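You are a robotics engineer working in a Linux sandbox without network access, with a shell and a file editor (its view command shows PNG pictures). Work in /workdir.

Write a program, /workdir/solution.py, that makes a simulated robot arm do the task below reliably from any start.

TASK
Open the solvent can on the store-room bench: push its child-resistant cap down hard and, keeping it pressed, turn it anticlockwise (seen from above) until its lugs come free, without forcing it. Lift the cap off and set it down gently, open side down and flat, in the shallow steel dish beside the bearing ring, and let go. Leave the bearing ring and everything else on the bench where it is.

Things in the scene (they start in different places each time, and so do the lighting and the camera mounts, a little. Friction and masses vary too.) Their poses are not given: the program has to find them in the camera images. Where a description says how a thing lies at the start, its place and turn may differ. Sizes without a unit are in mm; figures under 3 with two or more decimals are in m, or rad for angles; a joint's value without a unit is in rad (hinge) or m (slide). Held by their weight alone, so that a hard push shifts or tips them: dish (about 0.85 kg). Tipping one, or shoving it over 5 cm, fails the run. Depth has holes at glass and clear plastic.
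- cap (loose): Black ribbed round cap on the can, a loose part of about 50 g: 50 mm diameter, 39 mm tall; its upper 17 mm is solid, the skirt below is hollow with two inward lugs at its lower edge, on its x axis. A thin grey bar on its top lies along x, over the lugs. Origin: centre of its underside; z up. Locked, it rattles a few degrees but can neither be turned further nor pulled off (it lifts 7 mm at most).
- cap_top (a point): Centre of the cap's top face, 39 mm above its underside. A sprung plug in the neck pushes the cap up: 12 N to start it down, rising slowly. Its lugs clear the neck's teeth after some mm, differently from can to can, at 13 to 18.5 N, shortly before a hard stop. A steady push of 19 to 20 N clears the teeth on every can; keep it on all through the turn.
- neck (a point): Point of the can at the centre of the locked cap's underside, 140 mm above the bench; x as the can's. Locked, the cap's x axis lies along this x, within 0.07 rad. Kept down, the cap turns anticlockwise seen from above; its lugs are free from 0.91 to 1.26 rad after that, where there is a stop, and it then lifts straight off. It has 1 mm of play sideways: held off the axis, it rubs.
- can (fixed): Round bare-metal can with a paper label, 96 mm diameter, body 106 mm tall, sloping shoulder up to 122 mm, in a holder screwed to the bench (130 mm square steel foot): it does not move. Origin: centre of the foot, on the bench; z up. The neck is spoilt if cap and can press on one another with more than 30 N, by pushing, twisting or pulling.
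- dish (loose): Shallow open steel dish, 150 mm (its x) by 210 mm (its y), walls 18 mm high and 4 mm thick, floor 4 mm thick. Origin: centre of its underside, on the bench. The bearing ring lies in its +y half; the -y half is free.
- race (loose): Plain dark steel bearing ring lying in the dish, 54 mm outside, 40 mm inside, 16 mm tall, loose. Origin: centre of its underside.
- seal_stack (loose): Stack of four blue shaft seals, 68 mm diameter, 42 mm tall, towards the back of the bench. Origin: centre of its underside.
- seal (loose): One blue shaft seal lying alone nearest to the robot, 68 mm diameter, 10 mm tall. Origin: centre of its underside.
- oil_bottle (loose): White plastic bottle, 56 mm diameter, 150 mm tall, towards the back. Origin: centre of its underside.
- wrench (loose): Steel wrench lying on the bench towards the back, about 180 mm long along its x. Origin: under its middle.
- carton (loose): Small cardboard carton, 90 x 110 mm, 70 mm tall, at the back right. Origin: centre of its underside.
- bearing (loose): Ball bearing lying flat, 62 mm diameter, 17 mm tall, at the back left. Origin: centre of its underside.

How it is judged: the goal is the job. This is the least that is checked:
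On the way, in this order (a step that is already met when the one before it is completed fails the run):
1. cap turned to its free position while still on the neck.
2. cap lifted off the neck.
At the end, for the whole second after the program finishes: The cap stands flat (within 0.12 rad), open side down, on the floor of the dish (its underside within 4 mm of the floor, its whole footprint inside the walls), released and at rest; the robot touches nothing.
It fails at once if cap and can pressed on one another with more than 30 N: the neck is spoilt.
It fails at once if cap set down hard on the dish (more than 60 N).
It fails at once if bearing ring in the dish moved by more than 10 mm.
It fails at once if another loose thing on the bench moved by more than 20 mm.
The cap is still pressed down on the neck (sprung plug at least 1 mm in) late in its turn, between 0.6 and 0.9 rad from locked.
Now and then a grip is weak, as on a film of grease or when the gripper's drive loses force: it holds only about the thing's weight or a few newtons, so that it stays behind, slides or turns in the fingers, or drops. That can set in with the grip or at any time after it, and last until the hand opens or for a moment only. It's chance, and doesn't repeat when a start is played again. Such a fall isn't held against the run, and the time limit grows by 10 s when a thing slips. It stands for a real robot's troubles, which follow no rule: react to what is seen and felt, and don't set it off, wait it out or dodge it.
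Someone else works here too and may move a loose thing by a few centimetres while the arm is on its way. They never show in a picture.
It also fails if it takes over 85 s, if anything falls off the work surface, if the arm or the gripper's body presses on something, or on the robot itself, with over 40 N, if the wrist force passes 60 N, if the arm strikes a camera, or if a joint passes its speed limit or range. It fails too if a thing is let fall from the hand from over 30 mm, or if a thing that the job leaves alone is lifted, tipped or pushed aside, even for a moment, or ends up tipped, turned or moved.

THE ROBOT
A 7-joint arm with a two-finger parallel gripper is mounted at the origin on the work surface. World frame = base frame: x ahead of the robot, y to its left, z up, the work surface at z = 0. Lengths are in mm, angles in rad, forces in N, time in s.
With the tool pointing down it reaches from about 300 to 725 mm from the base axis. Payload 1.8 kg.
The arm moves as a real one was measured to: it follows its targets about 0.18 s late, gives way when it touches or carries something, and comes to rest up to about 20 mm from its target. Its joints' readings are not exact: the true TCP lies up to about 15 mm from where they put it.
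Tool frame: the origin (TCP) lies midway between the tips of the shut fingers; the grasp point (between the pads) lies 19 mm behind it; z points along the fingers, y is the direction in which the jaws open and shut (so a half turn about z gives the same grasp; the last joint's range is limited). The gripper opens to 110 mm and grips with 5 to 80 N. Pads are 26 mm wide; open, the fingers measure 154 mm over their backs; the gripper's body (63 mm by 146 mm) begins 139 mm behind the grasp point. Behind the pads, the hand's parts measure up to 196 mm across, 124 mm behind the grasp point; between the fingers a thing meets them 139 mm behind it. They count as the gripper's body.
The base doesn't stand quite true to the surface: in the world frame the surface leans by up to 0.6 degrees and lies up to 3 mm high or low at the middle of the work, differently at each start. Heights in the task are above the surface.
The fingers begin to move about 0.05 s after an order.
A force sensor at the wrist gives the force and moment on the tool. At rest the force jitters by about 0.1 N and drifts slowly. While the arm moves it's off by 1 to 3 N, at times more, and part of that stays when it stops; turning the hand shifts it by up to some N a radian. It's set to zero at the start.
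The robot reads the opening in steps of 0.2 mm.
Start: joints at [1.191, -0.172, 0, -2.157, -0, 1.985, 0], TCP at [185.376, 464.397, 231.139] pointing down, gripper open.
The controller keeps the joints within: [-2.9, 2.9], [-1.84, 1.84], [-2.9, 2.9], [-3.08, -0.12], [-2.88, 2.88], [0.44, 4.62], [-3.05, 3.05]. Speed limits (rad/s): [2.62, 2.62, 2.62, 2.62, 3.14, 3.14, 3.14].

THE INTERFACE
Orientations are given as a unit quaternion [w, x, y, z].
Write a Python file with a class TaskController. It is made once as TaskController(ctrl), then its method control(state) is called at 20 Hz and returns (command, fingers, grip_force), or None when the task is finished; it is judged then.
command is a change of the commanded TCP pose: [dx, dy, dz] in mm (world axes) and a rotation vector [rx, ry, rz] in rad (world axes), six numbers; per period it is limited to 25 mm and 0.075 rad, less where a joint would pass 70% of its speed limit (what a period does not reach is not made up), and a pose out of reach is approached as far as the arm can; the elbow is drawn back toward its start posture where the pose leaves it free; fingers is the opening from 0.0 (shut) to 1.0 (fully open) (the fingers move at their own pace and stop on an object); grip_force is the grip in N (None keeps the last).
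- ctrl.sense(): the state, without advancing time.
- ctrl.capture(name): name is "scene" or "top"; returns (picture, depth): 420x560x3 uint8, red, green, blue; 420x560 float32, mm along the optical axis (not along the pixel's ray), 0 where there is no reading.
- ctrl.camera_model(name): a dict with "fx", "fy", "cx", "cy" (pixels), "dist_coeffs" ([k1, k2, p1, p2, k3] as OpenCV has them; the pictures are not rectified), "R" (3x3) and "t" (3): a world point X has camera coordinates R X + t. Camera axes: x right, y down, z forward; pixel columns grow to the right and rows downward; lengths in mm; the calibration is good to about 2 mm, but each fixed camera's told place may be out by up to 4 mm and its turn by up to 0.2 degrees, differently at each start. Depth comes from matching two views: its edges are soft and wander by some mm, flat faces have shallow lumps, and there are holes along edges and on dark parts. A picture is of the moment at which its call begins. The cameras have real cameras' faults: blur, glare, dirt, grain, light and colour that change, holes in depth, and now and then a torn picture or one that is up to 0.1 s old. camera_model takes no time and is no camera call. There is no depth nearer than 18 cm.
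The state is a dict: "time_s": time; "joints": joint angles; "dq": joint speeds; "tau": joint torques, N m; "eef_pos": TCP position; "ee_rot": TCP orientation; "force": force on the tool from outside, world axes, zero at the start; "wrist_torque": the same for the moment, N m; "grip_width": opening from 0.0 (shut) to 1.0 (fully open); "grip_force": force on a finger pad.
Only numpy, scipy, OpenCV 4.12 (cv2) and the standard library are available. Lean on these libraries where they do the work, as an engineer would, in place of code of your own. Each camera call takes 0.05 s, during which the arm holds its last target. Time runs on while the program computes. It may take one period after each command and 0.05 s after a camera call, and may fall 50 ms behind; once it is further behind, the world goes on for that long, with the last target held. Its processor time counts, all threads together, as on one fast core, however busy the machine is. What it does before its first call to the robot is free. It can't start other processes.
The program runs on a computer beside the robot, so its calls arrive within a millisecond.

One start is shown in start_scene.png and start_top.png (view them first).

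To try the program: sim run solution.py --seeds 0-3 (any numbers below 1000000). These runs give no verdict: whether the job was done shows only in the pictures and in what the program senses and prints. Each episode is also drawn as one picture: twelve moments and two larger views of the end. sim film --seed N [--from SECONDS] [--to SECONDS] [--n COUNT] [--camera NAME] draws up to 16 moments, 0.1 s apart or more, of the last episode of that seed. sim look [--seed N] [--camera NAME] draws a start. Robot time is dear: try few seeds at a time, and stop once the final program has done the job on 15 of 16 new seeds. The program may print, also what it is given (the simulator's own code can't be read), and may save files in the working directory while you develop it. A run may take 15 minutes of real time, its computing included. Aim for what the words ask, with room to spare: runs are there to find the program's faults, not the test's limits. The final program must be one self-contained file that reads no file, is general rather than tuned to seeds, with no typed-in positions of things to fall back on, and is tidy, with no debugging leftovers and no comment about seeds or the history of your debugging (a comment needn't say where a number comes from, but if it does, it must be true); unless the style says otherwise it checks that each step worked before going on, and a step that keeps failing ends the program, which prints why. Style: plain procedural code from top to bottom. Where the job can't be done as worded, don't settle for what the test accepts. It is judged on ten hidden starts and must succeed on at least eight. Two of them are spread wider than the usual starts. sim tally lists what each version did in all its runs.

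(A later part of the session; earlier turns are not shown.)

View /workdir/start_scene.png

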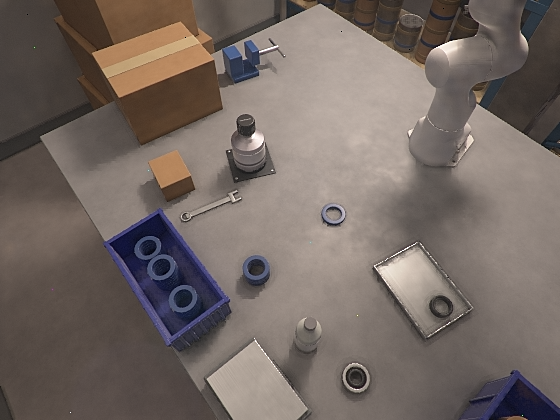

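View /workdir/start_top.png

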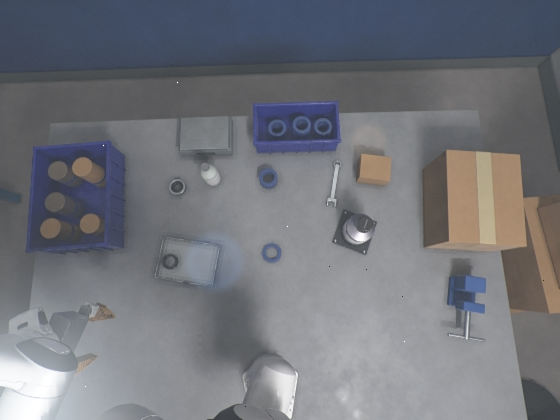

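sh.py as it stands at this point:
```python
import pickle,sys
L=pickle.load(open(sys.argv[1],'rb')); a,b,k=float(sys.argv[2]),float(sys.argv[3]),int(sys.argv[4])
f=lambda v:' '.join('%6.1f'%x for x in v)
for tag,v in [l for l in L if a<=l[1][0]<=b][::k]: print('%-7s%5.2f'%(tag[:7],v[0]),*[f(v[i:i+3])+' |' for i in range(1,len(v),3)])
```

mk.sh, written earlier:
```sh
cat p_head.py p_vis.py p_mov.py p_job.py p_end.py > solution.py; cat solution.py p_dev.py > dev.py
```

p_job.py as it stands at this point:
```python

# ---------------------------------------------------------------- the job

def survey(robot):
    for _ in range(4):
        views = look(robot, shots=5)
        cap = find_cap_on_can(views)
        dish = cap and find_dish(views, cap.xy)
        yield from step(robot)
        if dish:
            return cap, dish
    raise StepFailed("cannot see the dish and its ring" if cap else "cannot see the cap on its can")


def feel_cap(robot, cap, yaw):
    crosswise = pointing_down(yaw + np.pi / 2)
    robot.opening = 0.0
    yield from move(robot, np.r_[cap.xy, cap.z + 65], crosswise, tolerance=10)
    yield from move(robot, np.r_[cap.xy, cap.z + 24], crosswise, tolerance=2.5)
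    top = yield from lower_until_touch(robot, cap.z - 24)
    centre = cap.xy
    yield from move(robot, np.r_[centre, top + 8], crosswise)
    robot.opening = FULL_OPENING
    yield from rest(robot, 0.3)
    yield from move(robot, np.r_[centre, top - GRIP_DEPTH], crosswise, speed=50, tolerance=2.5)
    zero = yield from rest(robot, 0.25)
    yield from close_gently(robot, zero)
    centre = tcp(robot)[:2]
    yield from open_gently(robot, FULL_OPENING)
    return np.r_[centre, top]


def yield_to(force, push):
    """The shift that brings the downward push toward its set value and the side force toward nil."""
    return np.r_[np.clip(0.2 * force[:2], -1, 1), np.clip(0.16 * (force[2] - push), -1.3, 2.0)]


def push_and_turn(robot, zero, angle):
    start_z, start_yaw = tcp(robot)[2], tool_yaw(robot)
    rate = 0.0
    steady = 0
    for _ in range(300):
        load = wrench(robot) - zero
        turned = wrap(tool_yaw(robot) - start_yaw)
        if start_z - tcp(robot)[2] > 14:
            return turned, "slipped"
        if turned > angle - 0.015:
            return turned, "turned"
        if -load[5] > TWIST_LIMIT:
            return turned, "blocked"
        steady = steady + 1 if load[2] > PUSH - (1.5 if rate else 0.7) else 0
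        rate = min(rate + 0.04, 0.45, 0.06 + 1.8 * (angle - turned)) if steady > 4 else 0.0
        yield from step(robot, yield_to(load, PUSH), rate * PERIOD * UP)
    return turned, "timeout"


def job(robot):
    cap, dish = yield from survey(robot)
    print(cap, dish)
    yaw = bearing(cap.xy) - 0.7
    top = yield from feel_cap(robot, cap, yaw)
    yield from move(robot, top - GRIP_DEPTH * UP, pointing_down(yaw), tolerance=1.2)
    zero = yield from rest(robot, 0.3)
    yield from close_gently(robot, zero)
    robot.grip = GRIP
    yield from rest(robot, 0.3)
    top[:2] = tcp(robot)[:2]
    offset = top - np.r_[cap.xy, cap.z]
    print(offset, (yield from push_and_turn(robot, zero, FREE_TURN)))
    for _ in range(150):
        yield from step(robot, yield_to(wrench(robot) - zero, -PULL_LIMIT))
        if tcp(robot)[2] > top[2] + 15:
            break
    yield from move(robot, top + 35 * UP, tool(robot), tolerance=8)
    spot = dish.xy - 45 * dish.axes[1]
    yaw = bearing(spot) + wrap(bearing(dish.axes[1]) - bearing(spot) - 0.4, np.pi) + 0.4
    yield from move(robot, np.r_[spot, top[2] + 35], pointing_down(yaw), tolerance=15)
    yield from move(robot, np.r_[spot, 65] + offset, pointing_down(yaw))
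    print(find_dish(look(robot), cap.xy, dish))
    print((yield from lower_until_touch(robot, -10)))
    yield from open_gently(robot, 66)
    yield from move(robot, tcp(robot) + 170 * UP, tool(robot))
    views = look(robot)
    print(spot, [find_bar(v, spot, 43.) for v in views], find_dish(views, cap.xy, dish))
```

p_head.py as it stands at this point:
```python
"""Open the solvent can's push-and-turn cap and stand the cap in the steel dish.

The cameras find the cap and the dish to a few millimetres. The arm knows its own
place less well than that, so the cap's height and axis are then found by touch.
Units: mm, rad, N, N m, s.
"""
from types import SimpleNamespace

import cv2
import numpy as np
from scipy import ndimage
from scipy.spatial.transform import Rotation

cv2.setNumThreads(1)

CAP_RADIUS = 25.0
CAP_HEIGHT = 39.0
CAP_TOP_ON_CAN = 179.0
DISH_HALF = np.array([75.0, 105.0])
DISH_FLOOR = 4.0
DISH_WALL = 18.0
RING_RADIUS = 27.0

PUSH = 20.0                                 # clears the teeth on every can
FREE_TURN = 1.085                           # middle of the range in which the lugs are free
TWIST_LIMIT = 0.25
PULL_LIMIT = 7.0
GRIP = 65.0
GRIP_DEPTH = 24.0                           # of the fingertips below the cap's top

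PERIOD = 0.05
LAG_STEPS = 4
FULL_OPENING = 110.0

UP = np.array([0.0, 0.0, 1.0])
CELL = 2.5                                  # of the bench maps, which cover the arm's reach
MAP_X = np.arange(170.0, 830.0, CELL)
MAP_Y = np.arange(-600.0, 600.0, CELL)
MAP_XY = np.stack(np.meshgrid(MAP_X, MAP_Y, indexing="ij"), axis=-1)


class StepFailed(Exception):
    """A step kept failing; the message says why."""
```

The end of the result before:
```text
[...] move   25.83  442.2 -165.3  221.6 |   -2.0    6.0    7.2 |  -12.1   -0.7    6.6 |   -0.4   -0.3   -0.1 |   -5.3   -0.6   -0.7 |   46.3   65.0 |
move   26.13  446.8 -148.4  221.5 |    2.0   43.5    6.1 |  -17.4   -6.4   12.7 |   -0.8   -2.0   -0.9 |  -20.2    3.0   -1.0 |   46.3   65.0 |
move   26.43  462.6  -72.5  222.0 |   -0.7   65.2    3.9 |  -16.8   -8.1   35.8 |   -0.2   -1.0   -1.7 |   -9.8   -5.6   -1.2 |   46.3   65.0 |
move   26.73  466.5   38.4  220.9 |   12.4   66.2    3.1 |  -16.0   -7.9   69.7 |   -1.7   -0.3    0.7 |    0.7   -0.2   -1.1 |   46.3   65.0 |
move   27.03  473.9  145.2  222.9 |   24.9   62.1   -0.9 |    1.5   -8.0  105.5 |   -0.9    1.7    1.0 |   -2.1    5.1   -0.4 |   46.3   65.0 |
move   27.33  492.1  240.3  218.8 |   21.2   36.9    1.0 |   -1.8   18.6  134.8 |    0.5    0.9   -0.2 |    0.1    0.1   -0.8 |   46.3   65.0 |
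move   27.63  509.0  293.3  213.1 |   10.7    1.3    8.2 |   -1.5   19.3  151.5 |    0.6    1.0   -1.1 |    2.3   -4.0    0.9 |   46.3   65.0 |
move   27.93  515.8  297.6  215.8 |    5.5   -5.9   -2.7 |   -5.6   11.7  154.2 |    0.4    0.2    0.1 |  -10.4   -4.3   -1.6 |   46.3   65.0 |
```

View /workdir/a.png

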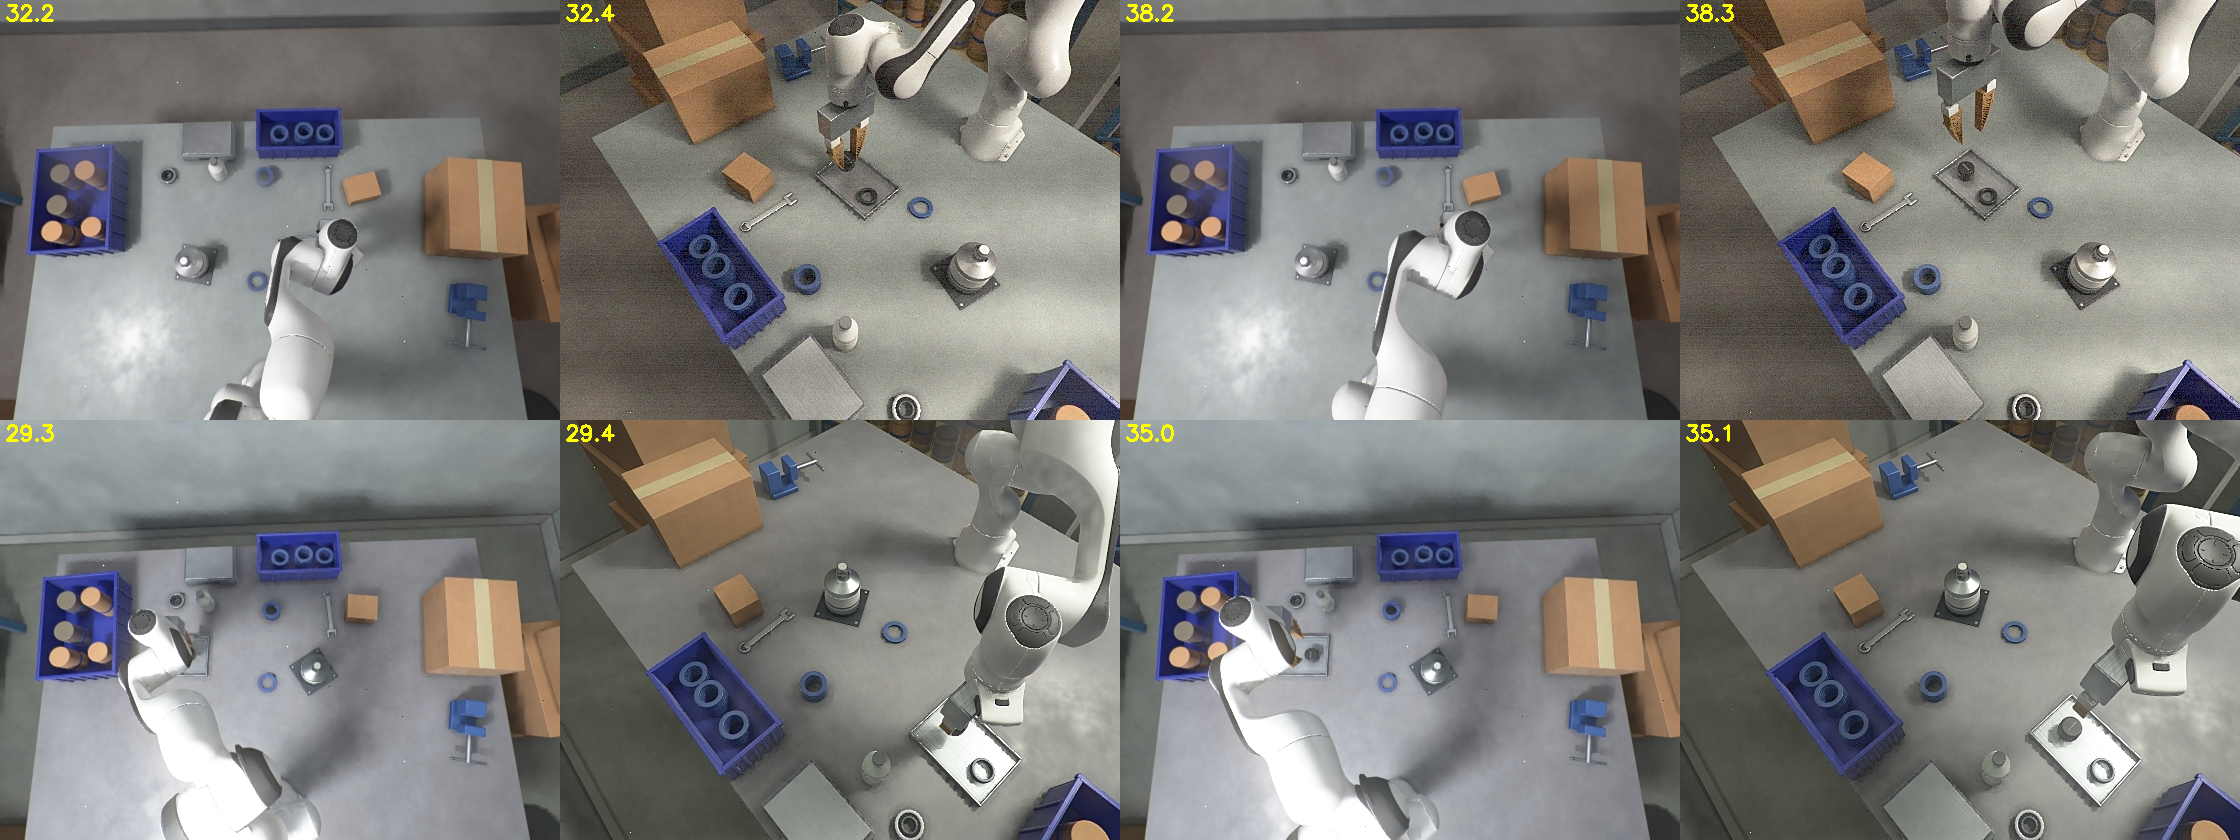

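```bash
cd /workdir; cat >> p_vis.py <<'E'

def find_loose_cap(views, first_views):
    """Rough xy of the cap off the can: a new, grey or black lump of the cap's size."""
    lumps = []
    for view, first in zip(views, first_views):
        colour = view.picture / np.median(view.picture[abs(view.height) < 5], axis=0)
        before = cv2.dilate(np.nan_to_num(first.height), np.ones((3, 3)))
        near_tall = ndimage.binary_dilation(view.height > 85, iterations=3)
        labels, count = ndimage.label((view.height > 25) & (view.height > before + 14) & ~near_tall)
        for label in np.flatnonzero(np.bincount(labels.ravel())[1:] > 35) + 1:
            lump = labels == label
            centre, spread = view.xy[lump].mean(axis=0), np.sqrt(np.linalg.eigvalsh(np.cov(view.xy[lump].T)))
            tint = np.median(colour[lump], axis=0)
            if (7 < spread[0] and spread[1] < 22 and np.ptp(tint) < 0.35 * tint.max()
                    and np.linalg.norm(centre) > 200):
                lumps.append((spread[0], centre, np.percentile(view.height[lump], 75)))
    return [(centre, height) for _, centre, height in sorted(lumps, key=lambda lump: -lump[0])]

E
cat > p_job.py <<'E'

# ---------------------------------------------------------------- the job

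def report(robot, message):
    print(f"{robot.state['time_s']:5.1f} s  {message}")


def survey(robot):
    """Find the cap and the dish before the arm gets in the cameras' way."""
    for _ in range(4):
        views = look(robot, shots=5)
        cap = find_cap_on_can(views)
        dish = cap and find_dish(views, cap.xy)
        yield from step(robot)
        if dish:
            return SimpleNamespace(first_views=views, can_xy=cap.xy, locked_angle=cap.angle, dish=dish,
                                   arm_offset=np.zeros(3))
    raise StepFailed("cannot see the dish and its ring" if cap else "cannot see the cap on its can")


def feel_cap(robot, can_xy):
    """Find the cap's top centre as the arm reads it: touch the top, then pinch the sides.

    The pinch is at right angles to the later grip, which centres the other direction.
    """
    attitude = pointing_down(bearing(can_xy) + GRIP_YAW + np.pi / 2)
    robot.opening = 0.0
    yield from move(robot, np.r_[can_xy, CAP_TOP_ON_CAN + 65], attitude, tolerance=10)
    for aside in ((0, 0), (18, 0), (-18, 0), (0, 18), (0, -18)):
        centre = can_xy + aside
        yield from move(robot, np.r_[centre, CAP_TOP_ON_CAN + 26], attitude, tolerance=3)
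        top = yield from lower_until_touch(robot, CAP_TOP_ON_CAN - 26)
        if top is not None:
            break
        yield from move(robot, np.r_[centre, CAP_TOP_ON_CAN + 30], attitude)
    else:
        raise StepFailed("the fingertips do not meet the cap's top")

    yield from move(robot, np.r_[centre, top + 16], attitude, tolerance=12)
    robot.opening = FULL_OPENING
    yield from rest(robot, 0.3)
    for _ in range(3):
        yield from move(robot, np.r_[centre, top - GRIP_DEPTH], attitude, speed=50, tolerance=3)
        zero = yield from rest(robot, 0.25)
        pinched = yield from close_gently(robot, zero)
        found = np.r_[tcp(robot)[:2], top]
        yield from open_gently(robot, FULL_OPENING)
        if pinched:
            return found
        top -= 10
    raise StepFailed("the fingers do not find the cap's sides")


def press_shift(robot, force, push):
    """The shift that brings the downward force toward push and the side force toward nil.

    A vertical load bends this arm outward too, so under load the target moves on a slant.
    """
    rise = np.clip(0.16 * (force[2] - push), -1.3, 2.0)
    slant = 0.4 * rise * heading(bearing(tcp(robot))) if force[2] > 2 else 0
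    return np.r_[np.clip(0.2 * force[:2], -1, 1) + slant, rise]


def push_and_turn(robot, zero, angle):
    """Press the gripped cap and turn it. Returns None, or what went wrong (the push then taken off)."""
    start_z, start_yaw = tcp(robot)[2], tool_yaw(robot)
    pushed = np.zeros(3)
    rate, peak, steady, jammed = 0.0, 0.0, 0, 0
    trouble = "the push and turn took too long"
    for _ in range(round(12 / PERIOD)):
        load = wrench(robot) - zero
        to_go = angle - wrap(tool_yaw(robot) - start_yaw)
        peak = max(peak, load[2])
        jammed = jammed + 1 if -load[5] > TWIST_LIMIT else 0
        if start_z - tcp(robot)[2] > 14 or load[2] < peak - 7 or not holding(robot):
            trouble = "the cap slid in the fingers"
            break
        if jammed > 1 or np.linalg.norm(load[:3]) > PUSH + 5:
            trouble = "the cap resists"
            break
        if to_go < 0.03:
            return None
        steady = steady + 1 if load[2] > PUSH - (1.5 if rate else 1.0) else 0
        rate = min(rate + 0.04, 0.45, 0.04 + 1.6 * to_go) if steady > 4 else 0.0
        shift = press_shift(robot, load, PUSH)
        pushed += shift
        yield from step(robot, shift, rate * PERIOD * UP)
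    for _ in range(3):
        yield from step(robot, -pushed / 3, -rate * PERIOD * UP)
    yield from rest(robot, 0.4)
    return trouble


def lift_off(robot, zero, clear_z):
    """Ease off and draw the cap up the neck, never pulling hard. Returns None, or what went wrong."""
    stuck = 0
    for _ in range(round(9 / PERIOD)):
        load = wrench(robot) - zero
        stuck = stuck + 1 if load[2] < 1.5 - PULL_LIMIT else 0
        if not holding(robot):
            return "the cap stayed behind"
        if tcp(robot)[2] > clear_z:
            return None
        if stuck > 20:
            break
        yield from step(robot, press_shift(robot, load, -PULL_LIMIT))
    for _ in range(15):
        yield from step(robot, press_shift(robot, wrench(robot) - zero, 0.0))
    return LUGS_HOLD


def take_from_can(robot, scene, angle):
    """Grip the cap on the neck, turn it by angle and lift it off. Returns None, or what went wrong."""
    top = np.r_[scene.can_xy, CAP_TOP_ON_CAN] + scene.arm_offset
    attitude = pointing_down(bearing(scene.can_xy) + GRIP_YAW)
    robot.opening = FULL_OPENING
    if np.linalg.norm(tcp(robot)[:2] - top[:2]) > 15:
        yield from move(robot, top + 45 * UP, attitude, tolerance=8)
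    yield from move(robot, top - GRIP_DEPTH * UP, attitude, speed=80, tolerance=1.5)
    zero = yield from rest(robot, 0.3)
    if not (yield from close_gently(robot, zero)):
        return "the fingers missed the cap"
    robot.grip = GRIP
    yield from rest(robot, 0.2)
    trouble = None
    if angle > 0.07:
        trouble = yield from push_and_turn(robot, zero, angle)
    if trouble is None:
        trouble = yield from lift_off(robot, zero, top[2] + 10)
    return trouble


def take_from_bench(robot, scene, cap):
    return "todo"
    yield


def free_spot(dish):
    """Where the cap has as much room to the ring as to the end wall."""
    y = (dish.ring[1] - RING_RADIUS - DISH_HALF[1] + 4) / 2
    return dish.xy + min(y, -40.0) * dish.axes[1]


def nearest_yaw(yaw, xy):
    """Of the two yaws that give the same grasp at xy, the one easier on the last joint."""
    return bearing(xy) + 0.4 + wrap(yaw - bearing(xy) - 0.4, np.pi)


def put_in_dish(robot, scene):
    """Carry the cap over, set it down by touch and let go. Returns None, or what went wrong."""
    def dropped():
        return not holding(robot)

    def above_spot(z):
        return np.r_[free_spot(scene.dish), z] + scene.arm_offset * [0.7, 0.7, 1]

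    seated = DISH_FLOOR + CAP_HEIGHT - GRIP_DEPTH
    attitude = pointing_down(nearest_yaw(bearing(scene.dish.axes[1]), scene.dish.xy))
    for goal, goal_attitude in ((np.r_[tcp(robot)[:2], TRAVEL_Z + scene.arm_offset[2]], tool(robot)),
                                (above_spot(TRAVEL_Z), attitude), (above_spot(seated + 50), attitude)):
        if not (yield from move(robot, goal, goal_attitude, speed=180, tolerance=10, stop=dropped)):
            return "the cap fell from the fingers"
    for _ in range(3):
        dish = find_dish(look(robot), scene.can_xy, scene.dish)
        yield from step(robot)
        if dish is not None:
            moved = np.linalg.norm(free_spot(dish) - free_spot(scene.dish))
            if moved < 10:
                break
            report(robot, f"the dish is {moved:.0f} mm from where it was")
            scene.dish = dish
            yield from move(robot, above_spot(seated + 50), attitude)
    yield from move(robot, above_spot(seated + 30), attitude, speed=40)
    touch = yield from lower_until_touch(robot, above_spot(seated - 25)[2])
    if dropped():
        return "the cap fell from the fingers"
    if touch is None:
        raise StepFailed("the cap does not meet the dish's floor")
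    yield from step(robot, 3 * UP)
    yield from open_gently(robot, 2 * CAP_RADIUS + 20)
    return None


def stand_back(robot):
    """Let go, rise, and swing aside so that both cameras see where the hand was."""
    here = tcp(robot)
    if holding(robot):
        yield from open_gently(robot, 2 * CAP_RADIUS + 30)
    yield from move(robot, np.r_[here[:2], max(here[2] + 40, 0)], tool(robot), speed=80, tolerance=15)
    yield from move(robot, np.r_[here[:2], max(tcp(robot)[2], TRAVEL_Z + 20)], tool(robot), tolerance=20)
    swing = 0.5 if bearing(here) > -0.1 else -0.5
    yield from move(robot, np.r_[380 * heading(bearing(here) + swing), 300], pointing_down(tool_yaw(robot) + swing),
                    tolerance=20)


def job(robot):
    scene = yield from survey(robot)
    top = yield from feel_cap(robot, scene.can_xy)
    scene.arm_offset = top - np.r_[scene.can_xy, CAP_TOP_ON_CAN]
    report(robot, f"{scene.can_xy} {scene.arm_offset} {scene.dish.score:.2f}")
    angle = FREE_TURN
    for _ in range(5):
        trouble = yield from take_from_can(robot, scene, angle)
        if trouble is None:
            report(robot, "off")
            trouble = yield from put_in_dish(robot, scene)
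        report(robot, trouble)
        yield from stand_back(robot)
        views = look(robot, 5)
        cap = find_cap_on_can(views)
        if cap is None:
            lumps = find_loose_cap(views, scene.first_views)
            dish = find_dish(views, scene.can_xy, scene.dish)
            print(lumps, [find_bar(v, lumps[0][0], 43.) for v in views] if lumps else None, free_spot(dish))
            return
        angle = wrap(scene.locked_angle + FREE_TURN - cap.angle, np.pi)
        report(robot, f"{angle}")
        if trouble == LUGS_HOLD:
            angle = max(angle, 0.12)

E
python3 - <<'E'
s=open('p_head.py').read()
s=s.replace("TWIST_LIMIT = 0.25","TWIST_LIMIT = 0.2").replace("\nPERIOD =","""GRIP_YAW = -0.7                             # of the hand before the turn, from the can's bearing
TRAVEL_Z = 220.0                            # the held cap clears the neck with the TCP this high
LUGS_HOLD = "the lugs still hold"

PERIOD =""")
open('p_head.py','w').write(s)
E
sh mk.sh; sim run dev.py --seeds 2-7
```

```text
seed 2: ran (39.08 s, 1.18 s of it while the program computed)
  peaks (forces smoothed over 0.04 s; joint_speed as a share of its limit): {'wrist_N': 20.11, 'joint_speed': 0.43}
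  printed:
     10.4 s  [535.72 157.69] [ 4.52 -2.37  5.01] 0.72
     24.5 s  off
     33.6 s  None
    [(array([ 446.75, -314.55]), np.float32(42.072113)), (array([ 450.8 , -323.61]), np.float32(44.175026))] [(0.8040243983268738, array([ 449.75, -324.55]), np.float64(1.24)), (0.7799556255340576, array([ 448.75, -312.55]), np.float64(1.24))] [ 441.68 -337.36]
    log 2254
seed 3: ran (39.23 s, 1.13 s of it while the program computed)
  peaks (forces smoothed over 0.04 s; joint_speed as a share of its limit): {'wrist_N': 20.0, 'joint_speed': 0.43}
  printed:
     11.9 s  [ 452.17 -240.91] [ 2.21 -7.36  0.05] 0.72
     25.8 s  off
     33.8 s  None
    [(array([504.24, 105.51]), np.float32(41.946404)), (array([498.24, 100.53]), np.float32(44.462105))] [(0.5958002209663391, array([500.24, 102.51]), np.float64(2.8000000000000003)), (0.8135347962379456, array([505.24, 105.51]), np.float64(2.7600000000000002))] [511.96 102.76]
    log 44603
seed 4: ran (39.09 s, 1.04 s of it while the program computed)
  peaks (forces smoothed over 0.04 s; joint_speed as a share of its limit): {'wrist_N': 20.06, 'joint_speed': 0.42}
  printed:
     11.4 s  [ 528.91 -248.7 ] [ 1.58 -7.2   7.73] 0.67
     25.3 s  off
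     33.8 s  None
    [(array([435.14, 153.95]), np.float32(43.83698)), (array([429.68, 151.96]), np.float32(43.08891))] [(0.7822670340538025, array([429.14, 152.95]), np.float64(2.92)), (0.4224112331867218, array([427.14, 152.95]), np.float64(2.96))] [436.99 153.31]
    log 90727
seed 5: ran (39.33 s, 1.18 s of it while the program computed)
  peaks (forces smoothed over 0.04 s; joint_speed as a share of its limit): {'wrist_N': 20.09, 'joint_speed': 0.43}
  printed:
      9.6 s  [480.6  266.77] [ 7.32 -2.95  6.03] 0.79
     24.4 s  off
     33.9 s  None
    [(array([ 412.55, -274.98]), np.float32(43.081547)), (array([ 411.07, -275.64]), np.float32(42.345844))] [(0.8316778540611267, array([ 409.55, -275.98]), np.float64(1.44)), (0.743109941482544, array([ 413.55, -274.98]), np.float64(1.4000000000000001))] [ 409.21 -286.44]
    log 695
seed 6: ran (54.67 s, 1.32 s of it while the program computed)
  peaks (forces smoothed over 0.04 s; joint_speed as a share of its limit): {'wrist_N': 20.09, 'joint_speed': 0.52}
  printed:
     10.6 s  [628.38 352.14] [ 9.04 -3.32  8.23] 0.64
     16.2 s  the cap slid in the fingers
     19.9 s  1.085
     38.9 s  off
     48.9 s  None
    [(array([ 570.7 , -336.79]), np.float32(42.78238)), (array([ 562.28, -341.01]), np.float32(40.579773))] [(0.8029263615608215, array([ 562.7 , -343.79]), np.float64(2.4)), (0.4791753590106964, array([ 567.7 , -343.79]), np.float64(2.24))] [ 564.38 -350.17]
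    log 68499
seed 7: ran (52.43 s, 1.23 s of it while the program computed)
  peaks (forces smoothed over 0.04 s; joint_speed as a share of its limit): {'wrist_N': 20.1, 'joint_speed': 0.43}
  printed:
     10.2 s  [404.5  356.26] [12.03 -1.33  8.01] 0.82
     16.5 s  the cap slid in the fingers
     19.8 s  1.085
     36.7 s  off
     46.9 s  None
    [(array([ 463.11, -342.39]), np.float32(44.02852)), (array([ 465.78, -340.92]), np.float32(43.738773))] [(0.6704365015029907, array([ 465.11, -342.39]), np.float64(2.0)), (0.8589666485786438, array([ 465.11, -340.39]), np.float64(2.0))] [ 458.75 -351.25]
    log 94815
seed 2 drawn, picture: /workdir/pics/film_17_2.png
seed 3 drawn, picture: /workdir/pics/film_17_3.png
seed 4 drawn, picture: /workdir/pics/film_17_4.png
seed 5 drawn, picture: /workdir/pics/film_17_5.png
seed 6 drawn, picture: /workdir/pics/film_17_6.png
seed 7 drawn, picture: /workdir/pics/film_17_7.png
6 run
```

```bash
cd /workdir; python3 sh.py data/l68499.pkl 14.5 18 3; echo; python3 sh.py data/l94815.pkl 14.5 18 3;echo;  python3 sh.py data/l68499.pkl 20 50 8
```

View /workdir/pics/film_17_6.png

```text
rest   14.51  636.0  345.7  162.0 |   -0.3    1.5    4.8 |  -10.8    3.9  -21.2 |   -0.0   -1.3    0.4 |  -44.0   -3.6    2.2 |   48.5    4.5 |
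push_an14.66  635.9  345.7  161.9 |   -0.2    1.5    4.9 |  -11.3    4.5  -21.2 |   -0.1   -1.5    0.6 |  -41.2   -3.9    1.7 |   48.5    4.5 |
push_an14.81  635.9  345.7  161.8 |   -0.2    0.9    1.1 |  -11.7    4.6  -21.2 |    0.1   -1.4    0.5 |  -40.8   -5.0    2.4 |   48.5    4.5 |
push_an14.96  635.8  345.7  161.6 |   -0.2    0.4   -2.6 |  -12.1    5.0  -21.2 |   -0.2   -1.2    0.8 |  -34.5   -4.1    1.2 |   48.5    4.5 |
push_an15.11  635.3  345.6  160.3 |    0.3    0.0   -5.2 |  -14.6    5.1  -21.2 |    0.3   -0.5    0.9 |  -17.3  -11.2    1.2 |   48.5    4.5 |
push_an15.26  633.9  345.8  157.0 |    1.8   -0.2   -5.8 |  -19.2    4.9  -21.2 |    0.5   -0.4    0.3 |  -11.2   -7.2    0.8 |   48.8    4.5 |
push_an15.41  633.5  345.9  152.8 |    2.3   -0.4   -5.5 |  -21.0    4.3  -21.1 |    0.4   -0.1    0.7 |  -10.5   -6.2    1.5 |   48.8    4.5 |
push_an15.56  633.5  346.0  148.5 |    2.2   -0.5   -5.1 |  -21.5    4.2  -21.1 |   -0.2   -0.5    0.6 |   -9.6   -7.5    2.2 |   48.8    4.5 |
push_an15.71  633.5  346.0  144.6 |    2.2    0.6   13.9 |  -21.7    4.3  -21.1 |    0.2   -0.4    0.0 |   -7.4  -10.6    2.2 |   48.8    4.5 |
rest   15.86  634.5  346.2  146.9 |    1.2    1.0   19.9 |  -18.2    3.8  -21.1 |   -0.3   -2.2   -1.2 |  -58.5    8.2    6.3 |   48.8    4.5 |
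rest   16.01  636.1  345.7  154.8 |   -0.4    1.5   12.0 |  -12.3    3.4  -21.1 |   -0.3   -2.1    0.5 |  -55.0    5.9    2.9 |   48.8    4.5 |
open_ge16.16  636.6  345.6  158.6 |   -0.9    1.6    8.1 |   -9.8    5.0  -21.1 |   -0.6   -1.7    0.1 |  -54.4    7.4    3.9 |   48.8    4.5 |
open_ge16.31  636.4  346.3  158.9 |   -0.6    0.9    7.9 |  -10.0    6.2  -21.1 |   -0.0   -0.8   -0.2 |   -5.2   -6.9    0.4 |   51.8    0.0 |
open_ge16.46  635.5  348.6  159.3 |    0.2   -1.5    7.5 |  -10.3    8.6  -21.0 |    0.2   -0.2    0.2 |   -1.0   -5.6    1.9 |   62.2    0.0 |
move   16.61  635.0  349.7  159.4 |    0.7   -2.5    7.4 |  -10.7    9.7  -21.0 |    0.1   -0.5   -0.1 |   -1.6   -6.6    0.3 |   78.9    0.0 |
move   16.76  635.1  349.7  159.6 |    0.9   -3.4   15.3 |  -10.8   10.5  -21.0 |    0.2   -0.6   -0.2 |   -3.4   -5.3    1.6 |   79.9    0.0 |
move   16.91  636.4  349.7  163.6 |    0.2   -5.4   28.8 |   -9.1   12.1  -21.1 |    0.3    0.1   -0.2 |   -2.4   -5.9    0.7 |   79.9    0.0 |
move   17.06  637.0  348.4  177.3 |   -0.3   -5.6   28.7 |  -10.2   11.2  -21.2 |   -0.8   -1.0    0.1 |   -2.8   -6.7    0.3 |   79.9    0.0 |
move   17.21  637.5  346.7  194.9 |   -1.1   -4.4   13.4 |   -8.4   12.1  -21.3 |   -0.7   -0.4    1.0 |   -4.5   -5.8    2.4 |   79.9    0.0 |
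move   17.36  637.8  345.9  203.8 |   -1.7   -3.8    5.8 |   -5.8   13.4  -21.3 |   -0.3   -0.3    1.1 |   -6.9   -5.4    0.6 |   79.9    0.0 |
move   17.51  637.2  345.6  204.4 |   -1.5   -3.6   19.0 |   -7.4   11.9  -21.3 |    0.7   -0.0   -0.6 |   -2.6   -8.2    0.5 |   79.9    0.0 |
move   17.66  635.1  345.0  211.3 |    0.4   -3.0   29.8 |  -12.3    9.0  -21.1 |   -0.2   -0.1   -1.5 |   -3.9   -7.4    2.8 |   79.9    0.0 |
move   17.81  634.3  345.1  228.5 |    1.8   -2.8   18.4 |  -12.0    9.5  -21.0 |   -0.0   -0.3    0.6 |   -3.5   -5.3    1.5 |   79.9    0.0 |
move   17.96  635.7  345.5  241.7 |    1.2   -3.2    6.2 |   -5.9   13.2  -20.9 |    0.1   -0.5    1.1 |   -3.6   -6.6    1.0 |   79.9    0.0 |

close_g14.54  417.3  353.1  163.0 |    3.5   -2.4    3.6 |    0.8   -3.2    0.9 |   -0.2   -0.4   -0.3 |   -0.1   -0.9   -0.7 |   47.8   10.0 |
rest   14.69  417.3  353.1  163.0 |    3.5   -2.4    3.6 |    0.7   -3.2    0.9 |   -0.3   -0.6   -0.2 |   -2.2    1.3   -1.2 |   46.3   28.6 |
push_an14.84  417.3  353.1  163.0 |    3.5   -2.5    2.3 |    0.8   -3.1    0.9 |   -0.2   -0.5   -0.3 |   -1.6    0.2    0.8 |   46.3   28.8 |
push_an14.99  417.3  353.1  162.9 |    3.5   -2.7   -1.5 |    0.7   -3.2    0.9 |   -0.6   -0.5    1.0 |   -1.5    9.1   -0.4 |   46.3   28.8 |
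push_an15.14  417.2  353.1  162.8 |    2.8   -3.3   -5.3 |    0.5   -3.3    0.9 |   -0.6   -0.4    2.3 |   -4.9   15.0    0.1 |   46.3   28.8 |
push_an15.29  417.1  353.0  162.2 |    1.6   -4.3   -8.6 |   -0.3   -4.1    0.9 |    0.6    0.2    2.7 |   28.6  -17.0   -1.5 |   46.3   28.8 |
push_an15.44  416.6  352.7  160.4 |    1.4   -4.8  -10.7 |   -2.8   -6.3    0.9 |    0.4    0.9    2.5 |   31.6  -13.9   -1.0 |   46.5   28.8 |
push_an15.59  416.2  352.5  157.5 |    0.7   -5.1  -11.7 |   -5.6   -8.9    0.9 |   -0.5    0.4    2.7 |   30.2   -6.1   -1.4 |   46.5   28.8 |
push_an15.74  415.9  352.6  153.7 |   -0.2   -5.9  -11.8 |   -6.6   -9.9    1.0 |    0.5    0.6    2.3 |   36.7  -10.5   -1.1 |   46.8   28.8 |
push_an15.89  415.3  352.6  149.6 |   -0.4   -6.4  -11.6 |   -6.1   -9.4    1.0 |    0.3    0.9    2.6 |   40.6  -13.0   -0.5 |   46.8   28.8 |
push_an16.04  414.5  352.1  145.8 |    4.2   -2.9   10.9 |   -6.1   -9.5    1.0 |    0.1    0.7    2.2 |   37.3  -15.4   -0.6 |   46.8   28.8 |
rest   16.19  415.3  352.5  147.7 |    5.5   -1.8   19.0 |   -5.9   -9.4    1.0 |   -0.3   -0.3   -2.0 |    0.8    1.6    0.7 |   46.8   28.8 |
rest   16.34  417.6  353.5  154.5 |    3.3   -2.8   12.2 |   -6.7  -10.0    0.9 |   -0.6   -0.6   -2.7 |    3.5    9.2   -0.5 |   46.8   28.8 |
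open_ge16.49  417.7  353.5  155.4 |    3.1   -2.8   11.2 |   -7.3  -10.5    0.9 |   -0.3   -0.6   -2.6 |    0.8   -1.2   -1.1 |   46.8   28.8 |
open_ge16.64  417.8  353.6  155.5 |    3.0   -2.9   11.1 |   -7.1  -10.4    0.9 |   -0.2   -0.2   -0.6 |    1.9   -2.8   -0.3 |   50.0    0.0 |
open_ge16.79  419.3  354.7  157.3 |    1.5   -4.0    9.3 |   -4.2   -8.0    0.9 |    0.1   -0.3   -0.1 |    5.7   -4.5   -0.3 |   55.7    0.0 |
rest   16.94  420.2  355.5  158.4 |    0.6   -4.8    8.3 |   -2.4   -6.4    0.9 |   -0.3   -0.3   -0.0 |    3.2   -3.1   -0.4 |   76.9    0.0 |
move   17.09  420.2  355.5  158.4 |    0.3   -5.0   11.7 |   -2.3   -6.3    0.9 |   -0.1   -0.5   -0.2 |    3.3   -2.9    0.2 |   79.9    0.0 |
move   17.24  420.0  355.4  159.9 |   -0.4   -5.7   25.2 |   -3.7   -7.5    0.9 |    0.1   -0.2   -0.7 |    3.5   -4.3   -1.5 |   79.9    0.0 |
move   17.39  419.3  355.0  169.5 |   -0.7   -6.1   31.1 |   -6.6   -9.7    0.9 |   -0.3   -0.7   -0.6 |    4.1   -4.9    0.1 |   79.9    0.0 |
move   17.54  418.8  354.7  186.6 |   -0.6   -6.2   19.1 |   -5.1   -7.8    0.9 |   -0.1    0.2    0.0 |    4.4   -4.2    0.0 |   79.9    0.0 |
move   17.69  418.4  354.5  198.9 |   -0.5   -6.2    7.2 |   -0.1   -3.0    0.9 |   -0.2   -0.5    0.7 |    3.9   -1.6    0.3 |   79.9    0.0 |
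move   17.84  418.0  354.1  201.4 |   -0.2   -6.0   12.8 |    1.0   -1.9    0.9 |   -0.0   -0.0   -0.4 |    3.8   -3.4   -1.0 |   79.9    0.0 |
move   17.99  417.1  353.3  203.4 |    0.6   -5.5   28.6 |   -2.8   -5.1    0.9 |    0.1   -0.6   -0.5 |    0.1   -0.9   -0.2 |   79.9    0.0 |

move   20.68  204.7  310.6  296.9 |   -5.3   -0.3    0.2 |   23.5    7.6   29.2 |   -0.0   -0.1    0.4 |    0.1    4.0    1.0 |   79.9    0.0 |
move   21.07  215.9  308.9  292.7 |   47.5    8.1   -4.9 |    8.7   15.3   26.7 |   -0.8   -0.7   -0.1 |   -6.0   20.0    1.5 |  110.0    0.0 |
move   21.48  319.9  320.1  278.3 |   82.1   12.1  -10.6 |   15.8   19.3   14.7 |    0.7    0.7    0.8 |   -3.9    8.5    1.0 |  110.0    0.0 |
move   21.88  474.2  336.0  254.1 |   75.3    9.7   -8.7 |   15.1    6.4   -1.4 |    1.0    0.1    2.1 |    2.1   -4.5   -0.1 |  110.0    0.0 |
move   22.27  600.8  341.3  232.7 |   37.7   13.7    2.8 |    3.2  -21.3  -12.4 |   -0.3   -0.7   -0.3 |    5.6  -16.7    0.3 |  110.0    0.0 |
move   22.68  647.5  350.5  227.8 |   -2.9    7.4   10.5 |   -1.9  -20.1  -17.4 |    0.6    0.4   -0.5 |    4.6  -13.2    0.1 |  110.0    0.0 |
move   23.07  649.0  354.4  232.8 |   -8.8   -0.1    7.1 |    4.2   -9.8  -18.6 |    0.0   -0.5    0.1 |    2.4   -2.0    0.3 |  110.0    0.0 |
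move   23.48  646.0  349.3  234.6 |  -10.3    2.0    3.5 |   -5.3   -4.0  -19.2 |    0.4   -0.2    0.6 |    0.3   -6.2    2.1 |  110.0    0.0 |
move   23.88  641.7  350.0  228.4 |   -7.5    1.2  -13.6 |   -8.3    2.9  -19.0 |   -0.3    0.1    1.0 |    0.1   -6.2    2.0 |  110.0    0.0 |
move   24.27  640.8  352.0  182.3 |  -10.8   -3.0  -11.2 |   -6.9    8.3  -19.0 |    0.3   -0.6   -0.6 |   -1.4   -9.1    0.6 |  110.0    0.0 |
move   24.68  633.7  350.3  159.4 |   -3.7   -3.4   10.1 |  -11.9    8.6  -19.0 |    0.2   -0.1   -0.5 |   -4.4   -5.3    1.1 |  110.0    0.0 |
move   25.07  634.1  349.3  166.6 |   -0.5   -3.5    2.5 |   -3.0    8.0  -19.0 |    0.4    0.1    0.3 |   -2.5   -5.5    0.3 |  110.0    0.0 |
move   25.48  634.2  347.6  165.8 |    2.2   -1.4    0.8 |   -1.0    0.7  -18.9 |    0.2   -0.1    0.4 |   -0.9   -4.9    1.5 |  110.0    0.0 |
move   25.88  634.3  347.5  165.2 |    5.0   -0.1   -0.8 |   -0.5   -1.3  -18.9 |    0.2   -0.3    0.1 |    0.7   -5.2    1.3 |  110.0    0.0 |
move   26.27  634.9  347.6  162.1 |    6.9    0.9    1.7 |   -1.3   -1.4  -18.9 |    0.4   -0.4    0.1 |    0.6   -5.6    1.7 |  110.0    0.0 |
move   26.68  635.0  347.6  161.8 |    8.9    2.0    3.2 |   -1.5   -0.7  -18.9 |    0.0   -0.2    0.2 |   -0.8   -4.3    0.6 |  110.0    0.0 |
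rest   27.07  636.6  348.5  163.0 |    8.6    1.7    2.8 |    1.6    0.9  -18.9 |    0.1   -0.3    0.2 |    0.1   -4.3    2.9 |  110.0    0.0 |
close_g27.48  637.2  348.8  162.8 |    7.9    1.3    3.0 |    2.2    1.2  -18.9 |    0.1   -0.3    0.3 |    0.1   -4.5    0.8 |   96.1    0.0 |
close_g27.88  637.2  348.8  162.8 |    7.8    1.3    3.0 |    2.2    1.1  -18.9 |    0.1   -0.4    0.3 |   -0.9   -2.9    2.1 |   73.2    0.0 |
close_g28.27  637.2  348.8  162.8 |    7.7    1.2    3.0 |    2.2    1.1  -18.9 |    0.1   -0.2    0.3 |   -0.4   -3.7    1.2 |   57.0    0.0 |
close_g28.68  638.3  345.2  162.6 |    2.4    1.1    3.1 |    2.8   -4.6  -19.2 |   -2.8   -2.6    3.0 |  -79.7  104.6   -0.2 |   47.8   10.0 |
rest   29.07  637.9  344.9  162.7 |   -1.8   -1.7    3.1 |    2.5   -4.5  -19.2 |   -0.4   -0.6    1.3 |  -11.5   17.5   -2.3 |   44.5   65.0 |
push_an29.48  637.8  344.9  162.5 |   -2.8   -2.3   -3.3 |    4.8   -2.8  -19.2 |   -0.6   -0.7    3.3 |  -19.4   26.5   -1.6 |   44.5   65.0 |
push_an29.88  637.6  344.9  162.2 |   -7.3   -4.9  -13.3 |   15.3    3.7  -19.2 |   -0.1   -0.4    8.1 |  -15.5   16.5   -1.9 |   44.5   65.0 |
push_an30.27  637.4  344.9  162.0 |  -11.0   -6.8  -23.5 |   29.0   11.8  -19.2 |    0.3   -0.3   12.4 |   -8.3    1.3   -2.9 |   44.5   65.0 |
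push_an30.68  637.2  344.9  158.5 |  -13.6   -8.3  -28.7 |   38.9   17.6  -19.3 |    0.8    0.4   15.0 |    3.5  -16.3   -2.0 |   44.5   65.0 |
push_an31.07  637.1  345.0  155.8 |  -14.3   -8.9  -31.8 |   44.5   20.9  -19.3 |    0.7    0.0   16.5 |    9.5  -23.1   -1.6 |   44.5   65.0 |
push_an31.48  637.1  345.0  153.6 |  -14.8   -9.1  -33.6 |   46.9   22.4  -19.3 |    0.6   -0.1   17.7 |    7.8  -21.5   -0.3 |   44.5   65.0 |
push_an31.88  637.1  345.1  152.4 |  -15.1   -9.3  -35.1 |   48.4   23.4  -19.3 |    0.7   -0.0   18.5 |    8.4  -19.2   -0.3 |   44.5   65.0 |
push_an32.27  637.1  345.1  152.3 |  -15.0   -9.2  -36.6 |   49.4   24.0  -19.3 |    0.6   -0.2   19.3 |    4.1  -14.0   -1.4 |   44.5   65.0 |
push_an32.67  637.1  345.1  152.3 |  -14.8   -9.3  -37.2 |   49.8   23.9  -19.2 |    0.7   -0.3   19.7 |   -2.1  -12.2   -0.2 |   44.5   65.0 |
push_an33.08  636.5  345.1  152.2 |  -14.1   -9.2  -37.5 |   50.1   22.1  -11.1 |    0.2   -0.6   20.5 |  -11.1    6.9   -1.6 |   44.5   65.0 |
push_an33.48  635.5  344.9  152.1 |  -13.9   -9.4  -37.4 |   47.3   24.9    6.3 |   -0.2   -0.0   20.0 |   -8.7    2.5   -2.1 |   44.5   65.0 |
push_an33.88  635.0  344.0  152.1 |  -13.7   -8.6  -37.4 |   45.9   26.6   24.3 |    0.4   -0.7   20.3 |  -15.1    0.3   -4.0 |   44.5   65.0 |
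push_an34.27  635.1  343.5  152.0 |  -14.0   -8.8  -37.5 |   44.8   29.2   42.3 |    0.6   -0.7   19.4 |  -14.1   -2.5   -4.1 |   44.5   65.0 |
push_an34.67  635.2  343.2  151.9 |  -13.9   -8.8  -37.9 |   43.2   32.2   60.3 |    0.5   -0.1   19.9 |  -13.1   -0.5   -2.3 |   44.5   65.0 |
push_an35.08  635.4  342.6  151.9 |  -14.2   -8.4  -38.3 |   42.5   33.8   77.4 |    0.7   -0.3   20.2 |  -13.4  -16.4   -5.7 |   44.5   65.0 |
lift_of35.48  635.6  342.3  151.9 |  -12.8   -7.8  -36.7 |   42.4   34.1   87.3 |    1.1   -0.5   19.5 |  -14.7  -24.1   -5.5 |   44.5   65.0 |
lift_of35.88  635.9  342.4  152.8 |   -6.5   -5.8  -21.6 |   43.0   34.4   89.4 |   -1.0   -1.4   16.7 |  -46.2   30.2   -1.6 |   44.5   65.0 |
lift_of36.27  636.0  342.1  161.8 |   -2.6   -2.6  -14.7 |   39.0   31.8   89.7 |    0.1    0.0   11.1 |   -1.8    7.0   -1.7 |   44.5   65.0 |
lift_of36.67  636.1  341.8  162.4 |    2.8    1.4    0.1 |   24.8   21.1   89.9 |    0.0   -0.2    2.8 |   -9.4    3.9    1.0 |   44.5   65.0 |
lift_of37.08  637.1  342.0  163.2 |    1.7    1.9    8.9 |   13.9   10.9   90.0 |   -0.2   -0.2   -0.6 |   -6.7    3.1    0.0 |   44.5   65.0 |
lift_of37.48  638.1  342.2  170.5 |    0.4    2.0    9.3 |   15.6    7.5   90.1 |   -0.1   -0.3   -0.6 |   -5.9    3.0   -0.4 |   44.5   65.0 |
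lift_of37.88  638.5  342.5  177.5 |   -0.4    2.3   10.1 |   16.0    6.0   90.1 |    0.2    0.1   -0.8 |   -5.0    4.6   -1.0 |   44.5   65.0 |
lift_of38.27  638.6  343.5  185.0 |   -0.9    2.1   10.4 |   15.9    6.0   90.1 |    0.4    0.1   -0.7 |   -5.1    5.0    0.2 |   44.5   65.0 |
lift_of38.67  638.6  344.2  192.6 |   -1.2    1.9   10.7 |   15.6    5.9   90.1 |    0.3    0.3   -0.7 |   -6.8    4.0    0.2 |   44.5   65.0 |
move   39.08  638.4  344.8  200.6 |   -1.0    1.6   16.8 |   15.4    5.8   90.0 |   -0.1    0.7   -0.9 |   -5.1    3.8   -1.4 |   44.5   65.0 |
move   39.48  638.1  344.5  229.1 |   -0.1    2.2    7.9 |   15.2    6.1   90.0 |    0.6    0.5    0.7 |   -6.8    4.4    0.7 |   44.5   65.0 |
move   39.88  640.0  342.8  232.5 |   -3.8   -9.7    3.5 |   17.6    7.1   89.5 |   -0.6    0.5   -0.6 |   -0.0    4.4    0.5 |   44.5   65.0 |
move   40.27  641.1  312.5  228.3 |  -13.4  -29.0    8.1 |    6.4   -4.1   81.9 |    0.2    0.1   -0.6 |    4.7    0.1    1.7 |   44.5   65.0 |
move   40.67  633.9  243.6  233.6 |  -18.5  -37.6    3.2 |   13.3   -0.3   60.2 |    0.2   -0.2    0.9 |   -1.2    2.4    1.8 |   44.5   65.0 |
move   41.08  618.4  152.0  231.6 |  -15.8  -40.6    2.5 |   13.8   -2.9   30.2 |    0.5    0.4   -1.6 |   -0.1    2.6    1.3 |   44.5   65.0 |
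move   41.48  603.4   48.2  229.5 |   -9.8  -42.4    4.0 |   13.0   -2.7   -5.1 |    0.1    0.2   -3.0 |   -2.5    2.7    2.0 |   44.5   65.0 |
move   41.88  591.2  -60.8  229.3 |   -4.7  -41.3    4.2 |   12.4   -5.5  -41.5 |    1.3    0.1   -0.8 |   -4.0   -2.3    1.7 |   44.5   65.0 |
move   42.27  573.1 -161.3  229.9 |    7.4  -40.2    2.9 |   14.3   -3.5  -75.6 |   -0.9   -0.2   -1.2 |   -5.2    6.8    0.7 |   44.5   65.0 |
move   42.67  569.7 -250.9  228.2 |    7.0  -33.1    3.7 |   25.2   -9.5 -104.8 |    0.7   -1.6   -1.0 |   -6.9    3.7    0.9 |   44.5   65.0 |
move   43.08  567.2 -317.4  227.0 |    7.9  -18.9    5.8 |    7.4   -7.1 -125.8 |   -0.5   -0.4   -0.9 |   -8.1   -3.2    1.2 |   44.5   65.0 |
move   43.48  567.2 -352.1  227.7 |    7.0   -0.7    5.7 |   -3.6   -5.3 -136.4 |    0.1   -1.1   -0.6 |  -12.2   -4.3    2.6 |   44.5   65.0 |
move   43.88  570.8 -352.1  226.9 |    1.8   -0.2  -10.8 |    2.1    7.1 -137.7 |    0.2   -0.1   -0.6 |   -9.3   -4.8    2.1 |   44.5   65.0 |
move   44.27  572.0 -353.1  168.7 |   -3.6   -1.3  -50.9 |   -0.5   13.3 -138.2 |    1.8   -0.3   -0.5 |  -12.7   -9.7    0.0 |   44.5   65.0 |
move   44.67  565.2 -351.4   72.7 |    0.0   -3.2    6.6 |   -9.9    8.8 -138.4 |    0.3   -0.6   -3.3 |   -6.8   -5.4    1.5 |   44.5   65.0 |
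move   45.48  566.7 -352.8   73.6 |   -1.9   -2.6   -3.0 |   -0.6    2.8 -137.6 |    0.2   -0.4   -0.7 |   -7.1   -5.1    1.5 |   44.5   65.0 |
move   45.88  563.0 -351.7   61.0 |    2.3   -4.6   -0.8 |   -0.2    1.8 -137.0 |    0.0   -0.4   -0.9 |   -5.4   -3.3    1.9 |   44.5   65.0 |
lower_u46.28  563.4 -351.8   58.1 |    2.5   -4.9    0.6 |    0.2    1.8 -136.4 |   -0.1   -0.6   -0.6 |   -5.9   -3.8    1.0 |   44.5   65.0 |
lower_u46.68  564.0 -352.3   54.6 |    1.8   -4.2   -3.1 |    1.2    1.9 -136.0 |   -0.1   -0.5   -0.7 |   -5.5   -4.0    1.4 |   44.5   65.0 |
lower_u47.08  563.8 -352.2   46.5 |    1.5   -3.9   -2.2 |    0.9    2.3 -135.7 |   -0.2   -0.7   -0.7 |   -6.7   -5.0    1.5 |   44.5   65.0 |
lower_u47.48  563.5 -351.9   39.6 |    1.7   -4.0   -2.5 |    1.0    2.2 -135.6 |   -0.1   -0.2   -0.7 |   -4.7   -4.9    1.2 |   44.5   65.0 |
lower_u47.88  563.4 -351.8   32.3 |    1.8   -4.0   -2.5 |    0.8    2.0 -135.6 |    0.1   -0.4   -0.6 |   -4.5   -4.6    1.0 |   44.5   65.0 |
lower_u48.28  563.5 -351.8   25.4 |    1.8   -4.0   -2.7 |    0.8    1.9 -135.6 |   -1.0   -0.0    3.1 |   10.4   23.4    0.2 |   44.5   65.0 |
open_ge48.68  564.0 -351.8   25.2 |    1.3   -3.9   -1.3 |    2.0    1.1 -135.6 |   -0.0   -0.4    0.0 |   -4.0   -3.8    1.2 |   51.5    0.0 |
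move   49.08  563.8 -352.1   24.5 |    1.5   -3.7    7.6 |    1.7    1.2 -135.6 |    0.0   -0.3   -0.0 |   -6.4   -4.9    1.5 |   69.9    0.0 |
move   49.48  568.0 -354.1   46.1 |   -4.0   -1.0   20.8 |   16.1   -7.3 -135.5 |   -0.2   -0.2    0.7 |   -4.5   -2.7    1.9 |   69.9    0.0 |
move   49.88  564.9 -352.3   65.8 |   -2.2   -2.2   30.1 |   11.7   -3.4 -135.5 |    0.1   -0.1   -1.0 |   -5.1    0.3    2.6 |   69.9    0.0 |
```

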